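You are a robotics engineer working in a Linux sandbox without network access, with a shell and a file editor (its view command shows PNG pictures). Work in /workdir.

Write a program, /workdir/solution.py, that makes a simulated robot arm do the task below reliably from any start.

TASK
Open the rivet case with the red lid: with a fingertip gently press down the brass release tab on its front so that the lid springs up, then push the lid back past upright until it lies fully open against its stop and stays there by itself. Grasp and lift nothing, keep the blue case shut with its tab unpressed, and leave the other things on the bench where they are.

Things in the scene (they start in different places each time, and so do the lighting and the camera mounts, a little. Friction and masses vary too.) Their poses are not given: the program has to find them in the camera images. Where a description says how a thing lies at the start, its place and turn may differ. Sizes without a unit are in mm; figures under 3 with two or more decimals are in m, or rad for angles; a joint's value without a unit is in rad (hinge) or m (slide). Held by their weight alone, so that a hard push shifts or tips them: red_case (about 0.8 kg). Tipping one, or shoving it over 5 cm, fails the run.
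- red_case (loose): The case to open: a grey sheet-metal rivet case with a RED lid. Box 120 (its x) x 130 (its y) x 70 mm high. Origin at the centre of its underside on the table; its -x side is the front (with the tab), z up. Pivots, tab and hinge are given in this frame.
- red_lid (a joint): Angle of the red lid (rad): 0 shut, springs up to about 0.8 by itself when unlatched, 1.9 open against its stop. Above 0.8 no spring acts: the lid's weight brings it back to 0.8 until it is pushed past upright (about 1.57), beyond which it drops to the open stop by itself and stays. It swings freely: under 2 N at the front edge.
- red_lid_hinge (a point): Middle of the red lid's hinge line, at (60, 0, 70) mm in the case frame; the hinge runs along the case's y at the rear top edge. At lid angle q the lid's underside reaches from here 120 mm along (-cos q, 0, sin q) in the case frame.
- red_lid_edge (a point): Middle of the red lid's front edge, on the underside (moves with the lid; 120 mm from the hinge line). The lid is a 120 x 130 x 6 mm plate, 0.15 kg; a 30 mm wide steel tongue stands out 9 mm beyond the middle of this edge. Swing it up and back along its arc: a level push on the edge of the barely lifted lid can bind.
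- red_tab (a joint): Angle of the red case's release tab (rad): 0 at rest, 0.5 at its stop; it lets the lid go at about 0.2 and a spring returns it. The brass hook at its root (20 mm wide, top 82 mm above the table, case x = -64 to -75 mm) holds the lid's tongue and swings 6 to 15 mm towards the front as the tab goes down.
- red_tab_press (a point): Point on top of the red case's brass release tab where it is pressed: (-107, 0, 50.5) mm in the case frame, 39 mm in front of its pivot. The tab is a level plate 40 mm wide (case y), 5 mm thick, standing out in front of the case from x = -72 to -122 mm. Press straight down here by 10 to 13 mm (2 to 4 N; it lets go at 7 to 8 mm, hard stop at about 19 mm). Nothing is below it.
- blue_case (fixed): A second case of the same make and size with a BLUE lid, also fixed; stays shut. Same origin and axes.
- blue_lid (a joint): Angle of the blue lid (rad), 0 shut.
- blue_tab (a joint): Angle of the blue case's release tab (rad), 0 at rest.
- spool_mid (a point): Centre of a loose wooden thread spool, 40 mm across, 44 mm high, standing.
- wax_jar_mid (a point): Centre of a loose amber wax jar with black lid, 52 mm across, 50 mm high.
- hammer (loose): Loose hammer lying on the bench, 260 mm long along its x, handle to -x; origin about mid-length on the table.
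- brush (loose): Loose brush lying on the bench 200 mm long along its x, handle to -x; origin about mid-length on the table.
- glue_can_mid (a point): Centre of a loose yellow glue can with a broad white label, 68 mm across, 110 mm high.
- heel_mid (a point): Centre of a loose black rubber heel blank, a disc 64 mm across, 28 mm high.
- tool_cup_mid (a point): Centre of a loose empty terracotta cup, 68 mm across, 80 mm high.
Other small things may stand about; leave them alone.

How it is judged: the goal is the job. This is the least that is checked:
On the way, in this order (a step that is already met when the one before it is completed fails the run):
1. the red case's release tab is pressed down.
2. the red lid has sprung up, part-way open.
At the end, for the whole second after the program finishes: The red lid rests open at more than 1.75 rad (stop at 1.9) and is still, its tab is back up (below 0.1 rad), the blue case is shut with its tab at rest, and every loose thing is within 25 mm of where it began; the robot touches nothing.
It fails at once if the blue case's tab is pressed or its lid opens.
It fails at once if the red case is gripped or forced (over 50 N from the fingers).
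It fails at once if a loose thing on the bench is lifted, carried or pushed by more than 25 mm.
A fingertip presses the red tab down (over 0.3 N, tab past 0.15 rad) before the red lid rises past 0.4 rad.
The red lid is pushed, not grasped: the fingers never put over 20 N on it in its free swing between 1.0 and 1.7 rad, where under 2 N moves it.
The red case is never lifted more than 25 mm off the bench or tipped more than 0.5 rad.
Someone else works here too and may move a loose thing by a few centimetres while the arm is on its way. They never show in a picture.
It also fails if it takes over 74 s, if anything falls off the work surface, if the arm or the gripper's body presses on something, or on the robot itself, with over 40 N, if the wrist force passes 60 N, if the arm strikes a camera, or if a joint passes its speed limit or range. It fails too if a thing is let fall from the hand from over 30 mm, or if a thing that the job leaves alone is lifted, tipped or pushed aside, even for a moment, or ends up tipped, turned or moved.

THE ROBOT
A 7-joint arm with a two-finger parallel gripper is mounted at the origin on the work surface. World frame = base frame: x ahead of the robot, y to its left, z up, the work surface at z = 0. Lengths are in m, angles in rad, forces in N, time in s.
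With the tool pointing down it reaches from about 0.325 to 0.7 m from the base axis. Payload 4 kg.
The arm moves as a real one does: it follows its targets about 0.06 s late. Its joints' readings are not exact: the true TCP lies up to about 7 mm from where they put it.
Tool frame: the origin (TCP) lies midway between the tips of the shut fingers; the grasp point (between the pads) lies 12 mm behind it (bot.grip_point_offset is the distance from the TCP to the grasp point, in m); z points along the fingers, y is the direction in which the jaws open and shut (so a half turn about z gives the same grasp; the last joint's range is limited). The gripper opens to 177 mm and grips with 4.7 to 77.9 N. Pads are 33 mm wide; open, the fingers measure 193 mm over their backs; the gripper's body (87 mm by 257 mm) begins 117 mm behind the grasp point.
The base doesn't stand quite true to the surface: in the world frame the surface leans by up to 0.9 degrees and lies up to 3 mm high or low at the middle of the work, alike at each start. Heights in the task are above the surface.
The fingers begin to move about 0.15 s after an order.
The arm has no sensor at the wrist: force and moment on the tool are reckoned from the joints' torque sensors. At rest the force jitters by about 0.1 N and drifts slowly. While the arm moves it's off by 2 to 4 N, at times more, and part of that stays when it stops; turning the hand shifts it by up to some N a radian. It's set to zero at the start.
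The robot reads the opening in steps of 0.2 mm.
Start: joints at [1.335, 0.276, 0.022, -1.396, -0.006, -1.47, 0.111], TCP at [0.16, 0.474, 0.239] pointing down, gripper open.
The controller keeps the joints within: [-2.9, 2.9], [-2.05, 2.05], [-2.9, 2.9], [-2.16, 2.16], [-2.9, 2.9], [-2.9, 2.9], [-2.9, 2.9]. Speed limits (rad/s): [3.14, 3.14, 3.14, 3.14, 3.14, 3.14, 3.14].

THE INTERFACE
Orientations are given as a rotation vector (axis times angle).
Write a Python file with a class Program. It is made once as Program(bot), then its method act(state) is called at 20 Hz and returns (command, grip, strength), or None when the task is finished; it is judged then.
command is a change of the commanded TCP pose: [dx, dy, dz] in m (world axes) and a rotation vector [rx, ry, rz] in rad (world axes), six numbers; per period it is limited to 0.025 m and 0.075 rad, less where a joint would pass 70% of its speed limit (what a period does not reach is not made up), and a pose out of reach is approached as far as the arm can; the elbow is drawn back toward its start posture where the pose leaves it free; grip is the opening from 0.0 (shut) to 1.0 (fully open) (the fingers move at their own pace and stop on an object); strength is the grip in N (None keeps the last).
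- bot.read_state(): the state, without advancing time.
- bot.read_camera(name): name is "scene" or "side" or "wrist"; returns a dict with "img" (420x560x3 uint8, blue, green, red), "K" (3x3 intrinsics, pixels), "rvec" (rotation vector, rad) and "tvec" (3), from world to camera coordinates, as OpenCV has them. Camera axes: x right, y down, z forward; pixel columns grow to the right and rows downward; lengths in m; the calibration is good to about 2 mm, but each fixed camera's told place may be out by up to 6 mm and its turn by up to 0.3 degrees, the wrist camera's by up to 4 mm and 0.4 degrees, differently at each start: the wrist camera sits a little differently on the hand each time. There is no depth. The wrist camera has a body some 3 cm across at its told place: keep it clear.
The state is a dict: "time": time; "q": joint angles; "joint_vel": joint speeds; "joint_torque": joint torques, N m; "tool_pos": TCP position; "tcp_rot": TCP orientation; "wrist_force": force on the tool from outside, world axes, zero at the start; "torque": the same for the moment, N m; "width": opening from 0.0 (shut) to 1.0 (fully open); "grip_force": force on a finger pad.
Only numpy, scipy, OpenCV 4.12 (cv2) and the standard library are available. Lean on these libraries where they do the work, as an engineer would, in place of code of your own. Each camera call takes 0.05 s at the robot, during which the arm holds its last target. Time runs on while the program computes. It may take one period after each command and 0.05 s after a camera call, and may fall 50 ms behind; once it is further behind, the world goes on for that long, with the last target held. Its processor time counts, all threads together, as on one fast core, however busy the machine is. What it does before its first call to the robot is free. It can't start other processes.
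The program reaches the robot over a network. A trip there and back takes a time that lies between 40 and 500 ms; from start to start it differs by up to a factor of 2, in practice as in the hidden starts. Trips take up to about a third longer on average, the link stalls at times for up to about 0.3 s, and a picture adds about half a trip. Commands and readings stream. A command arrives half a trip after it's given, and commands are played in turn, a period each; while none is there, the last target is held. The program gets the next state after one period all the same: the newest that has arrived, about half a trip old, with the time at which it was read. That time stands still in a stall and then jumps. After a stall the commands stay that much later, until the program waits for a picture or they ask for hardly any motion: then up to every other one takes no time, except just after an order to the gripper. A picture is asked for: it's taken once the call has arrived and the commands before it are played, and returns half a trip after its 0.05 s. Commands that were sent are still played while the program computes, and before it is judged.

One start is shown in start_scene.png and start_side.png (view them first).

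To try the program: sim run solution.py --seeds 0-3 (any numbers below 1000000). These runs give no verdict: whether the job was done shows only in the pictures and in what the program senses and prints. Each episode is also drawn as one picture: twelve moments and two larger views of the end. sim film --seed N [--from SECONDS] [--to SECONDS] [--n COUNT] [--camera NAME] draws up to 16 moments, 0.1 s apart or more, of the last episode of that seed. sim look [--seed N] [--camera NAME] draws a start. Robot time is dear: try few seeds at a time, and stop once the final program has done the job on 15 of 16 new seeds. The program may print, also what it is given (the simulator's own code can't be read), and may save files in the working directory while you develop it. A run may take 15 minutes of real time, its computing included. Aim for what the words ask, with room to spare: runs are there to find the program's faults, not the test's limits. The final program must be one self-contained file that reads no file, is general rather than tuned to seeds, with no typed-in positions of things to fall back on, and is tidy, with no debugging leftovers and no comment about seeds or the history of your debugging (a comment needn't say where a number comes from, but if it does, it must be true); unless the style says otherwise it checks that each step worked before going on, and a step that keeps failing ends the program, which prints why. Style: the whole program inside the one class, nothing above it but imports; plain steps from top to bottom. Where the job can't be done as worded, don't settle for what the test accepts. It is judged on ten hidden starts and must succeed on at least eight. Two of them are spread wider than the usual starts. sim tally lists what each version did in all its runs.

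View /workdir/start_scene.png

View /workdir/start_side.png

```bash
cd /workdir; ls -la; sim --help; sim run --help; sim look --help; sim film --help; nproc
```

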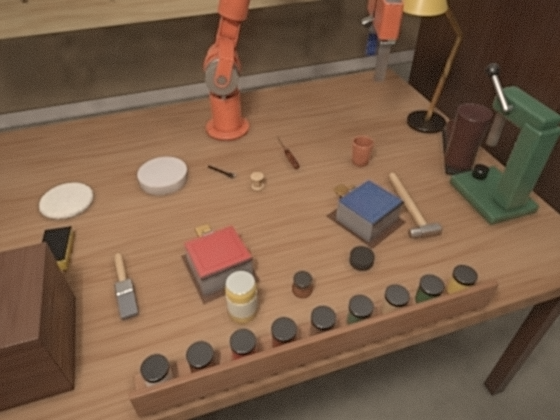

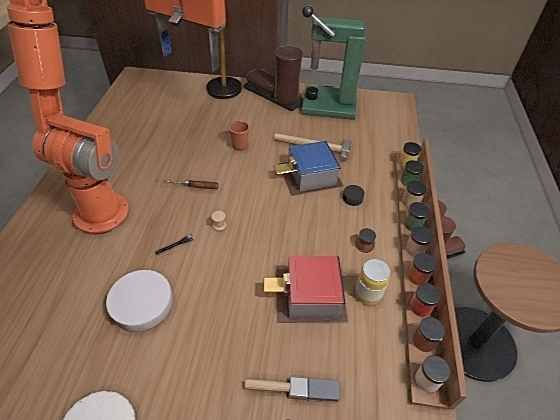

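```text
total 692
drwxr-xr-x  3 agent agent   4096 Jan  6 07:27 .
drwxr-xr-x 23 root  root    4096 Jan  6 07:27 ..
drwxr-xr-x  2 agent agent   4096 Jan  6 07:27 pics
-rw-r--r--  1 agent agent 333828 Jan  1  1970 start_scene.png
-rw-r--r--  1 agent agent 357032 Jan  1  1970 start_side.png
usage: sim [-h] {run,look,film,tally} ...

positional arguments:
  {run,look,film,tally}

options:
  -h, --help            show this help message and exit
usage: sim run [-h] [--seeds SEEDS] [--film] program

positional arguments:
  program

options:
  -h, --help     show this help message and exit
  --seeds SEEDS
  --film
usage: sim look [-h] [--seed SEED] [--camera CAMERA]

options:
  -h, --help       show this help message and exit
  --seed SEED
  --camera CAMERA
usage: sim film [-h] [--seed SEED] [--from START] [--to STOP] [--n N]
                [--camera CAMERA]

options:
  -h, --help       show this help message and exit
  --seed SEED
  --from START
  --to STOP
  --n N
  --camera CAMERA
4
```

```bash
cd /workdir; for s in 0 1 2 3 4 5; do sim look --seed $s; done; sim look --seed 0 --camera wrist; ls -la pics; python3 -c "import cv2,scipy,numpy;print(cv2.__version__,scipy.__version__,numpy.__version__)"; python3 -c "import matplotlib"
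```

```text
picture: /workdir/pics/look_1.png
picture: /workdir/pics/look_2.png
picture: /workdir/pics/look_3.png
picture: /workdir/pics/look_4.png
picture: /workdir/pics/look_5.png
picture: /workdir/pics/look_6.png
picture: /workdir/pics/look_7.png
total 2308
drwxr-xr-x 2 agent agent   4096 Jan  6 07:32 .
drwxr-xr-x 3 agent agent   4096 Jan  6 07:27 ..
-rw-r--r-- 1 agent agent 350737 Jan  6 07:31 look_1.png
-rw-r--r-- 1 agent agent 350417 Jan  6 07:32 look_2.png
-rw-r--r-- 1 agent agent 350569 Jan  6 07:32 look_3.png
-rw-r--r-- 1 agent agent 340854 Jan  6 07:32 look_4.png
-rw-r--r-- 1 agent agent 340212 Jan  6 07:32 look_5.png
-rw-r--r-- 1 agent agent 358733 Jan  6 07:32 look_6.png
-rw-r--r-- 1 agent agent 246848 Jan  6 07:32 look_7.png
4.12.0 1.16.1 2.3.5
Traceback (most recent call last):
  File "<string>", line 1, in <module>
    import matplotlib
ModuleNotFoundError: No module named 'matplotlib'
```

```bash
cd /workdir; python3 -c "
import cv2,numpy as np
im=[cv2.imread(f'pics/look_{i}.png') for i in range(1,8)]
print([i.shape for i in im])
cv2.imwrite('m.png',np.vstack([np.hstack(im[:3]),np.hstack(im[3:6])]))"
```

View /workdir/m.png

View /workdir/pics/look_7.png

```text
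[(420, 560, 3), (420, 560, 3), (420, 560, 3), (420, 560, 3), (420, 560, 3), (420, 560, 3), (420, 560, 3)]
```

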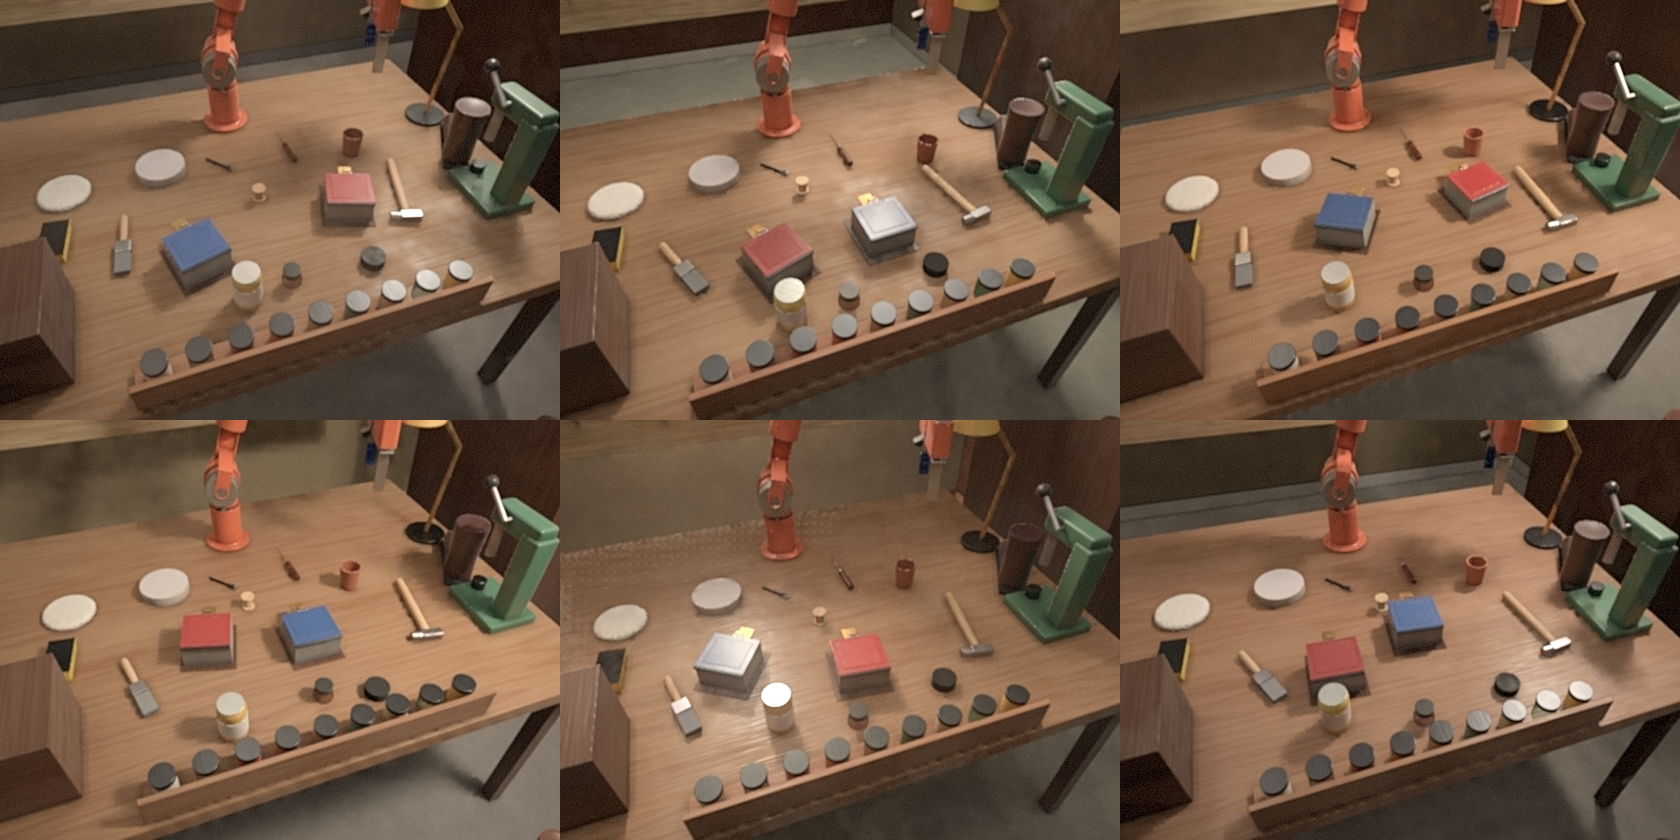

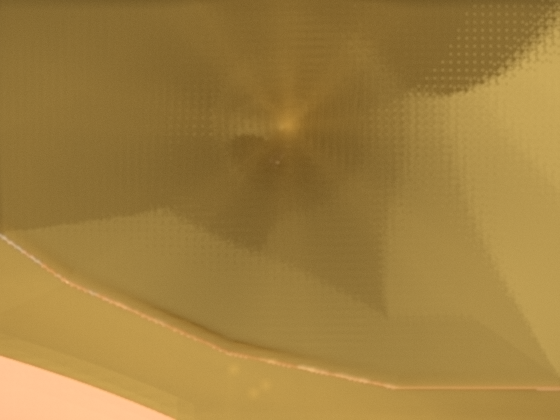

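```bash
cd /workdir; mkdir -p data; cat > probe.py <<'E'
import numpy as np, cv2, pickle, time
from scipy.spatial.transform import Rotation as R
class Program:
    def __init__(s,bot):
        s.bot=bot
        np.set_printoptions(precision=4,suppress=True)
        st=bot.read_state(); print(st); print(bot.grip_point_offset, [a for a in dir(bot) if a[0]!='_'])
        d={'st':st}
        for n in ['scene','side','wrist']:
            c=bot.read_camera(n); d[n]=c
            Rm=R.from_rotvec(np.ravel(c['rvec'])).as_matrix(); p=-Rm.T@np.ravel(c['tvec'])
            print(n,c['K'],p,Rm.T, bot.read_state()['time'])
        Rt=R.from_rotvec(st['tcp_rot']).as_matrix()
        print('tool',Rt,'cam in tool',Rt.T@(p-st['tool_pos']),Rt.T@Rm.T)
        pickle.dump(d,open(f'data/p_{time.time():.0f}.pkl','wb'))
    def act(s,st):
        return None
E
sim run probe.py --seeds 0-1; ls data pics
```

```text
seed 0: ran (2.55 s)
  peaks (forces smoothed over 0.04 s; joint_speed as a share of its limit): {'wrist_N': 0.11, 'joint_speed': 0.0}
  printed:
    {'time': 0.0, 'q': array([ 1.3331,  0.2757,  0.026 , -1.3963, -0.0041, -1.4679,  0.1125]), 'joint_vel': array([-0.0051, -0.0016, -0.0041, -0.0001,  0.0001,  0.0052,  0.0006]), 'joint_torque': array([  0.2561, -28.4277,  -0.7381,  15.4103,  -0.9537,  -0.0118,
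             0.0051]), 'tool_pos': array([0.1583, 0.4751, 0.2382]), 'tcp_rot': array([-2.5486, -1.8311,  0.0011]), 'wrist_force': array([0., 0., 0.]), 'torque': array([-0.0019, -0.0012, -0.0029]), 'grip_force': 0.0, 'width': 0.9998647125140925}
    0.0115 ['MotionError', 'grip_point_offset', 'read_camera', 'read_state']
    scene [[443.1808   0.     279.2903]
     [  0.     443.1808 199.9568]
     [  0.       0.       1.    ]] [ 1.3424 -0.2493  0.9176] [[ 0.3214  0.6591 -0.6799]
     [ 0.9469 -0.2215  0.2329]
     [ 0.0029 -0.7187 -0.6953]] 0.2667
    side [[417.3105   0.     275.8066]
     [  0.     417.3105 209.4238]
     [  0.       0.       1.    ]] [ 0.6004 -0.7339  0.9137] [[ 0.9932  0.0946 -0.0683]
     [ 0.116  -0.7372  0.6656]
     [ 0.0126 -0.669  -0.7431]] 0.7083
    wrist [[415.5132   0.     285.727 ]
     [  0.     415.5132 207.1376]
     [  0.       0.       1.    ]] [0.1603 0.543  0.4616] [[ 0.9482 -0.3114 -0.0624]
     [-0.3176 -0.9312 -0.1787]
     [-0.0025  0.1893 -0.9819]] 1.1333
    tool [[ 0.3191  0.9477 -0.0025]
     [ 0.9477 -0.3191  0.0024]
     [ 0.0014 -0.0032 -1.    ]] cam in tool [ 0.0653 -0.0205 -0.2232] [[ 0.0016 -0.9817 -0.1907]
     [ 1.      0.0015  0.001 ]
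     [-0.0007 -0.1907  0.9817]]
seed 1: ran (2.63 s)
  peaks (forces smoothed over 0.04 s; joint_speed as a share of its limit): {'wrist_N': 0.11, 'joint_speed': 0.0}
  printed:
    {'time': 0.0, 'q': array([ 1.3331,  0.2757,  0.026 , -1.3963, -0.0041, -1.4678,  0.1125]), 'joint_vel': array([-0.0047, -0.0004,  0.0017,  0.0025,  0.0005,  0.0029,  0.0014]), 'joint_torque': array([  0.2569, -28.4223,  -0.7355,  15.4167,  -0.9489,  -0.0097,
             0.005 ]), 'tool_pos': array([0.1583, 0.4751, 0.2382]), 'tcp_rot': array([-2.5486, -1.8311,  0.0011]), 'wrist_force': array([0., 0., 0.]), 'torque': array([ 0.0029, -0.0065,  0.0019]), 'grip_force': 0.0, 'width': 0.9998647125140925}
    0.0115 ['MotionError', 'grip_point_offset', 'read_camera', 'read_state']
    scene [[443.1808   0.     279.2903]
     [  0.     443.1808 199.9568]
     [  0.       0.       1.    ]] [ 1.3455 -0.2709  0.8793] [[ 0.3477  0.6366 -0.6883]
     [ 0.9376 -0.231   0.26  ]
     [ 0.0065 -0.7358 -0.6772]] 0.3
    side [[417.3105   0.     275.8066]
     [  0.     417.3105 209.4238]
     [  0.       0.       1.    ]] [ 0.5999 -0.7195  0.928 ] [[ 0.9959  0.0592 -0.0684]
     [ 0.0897 -0.7484  0.6572]
     [-0.0123 -0.6607 -0.7506]] 0.7583
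    wrist [[415.5132   0.     285.727 ]
     [  0.     415.5132 207.1376]
     [  0.       0.       1.    ]] [0.1603 0.543  0.4616] [[ 0.9482 -0.3114 -0.0624]
     [-0.3176 -0.9312 -0.1787]
     [-0.0025  0.1893 -0.9819]] 1.1833
    tool [[ 0.3191  0.9477 -0.0025]
     [ 0.9477 -0.3191  0.0024]
     [ 0.0014 -0.0032 -1.    ]] cam in tool [ 0.0653 -0.0205 -0.2232] [[ 0.0016 -0.9816 -0.1907]
     [ 1.      0.0014  0.001 ]
     [-0.0007 -0.1907  0.9816]]
2 run
data:
p_1799220781.pkl
p_1799220782.pkl

pics:
look_1.png
look_2.png
look_3.png
look_4.png
look_5.png
look_6.png
look_7.png
```

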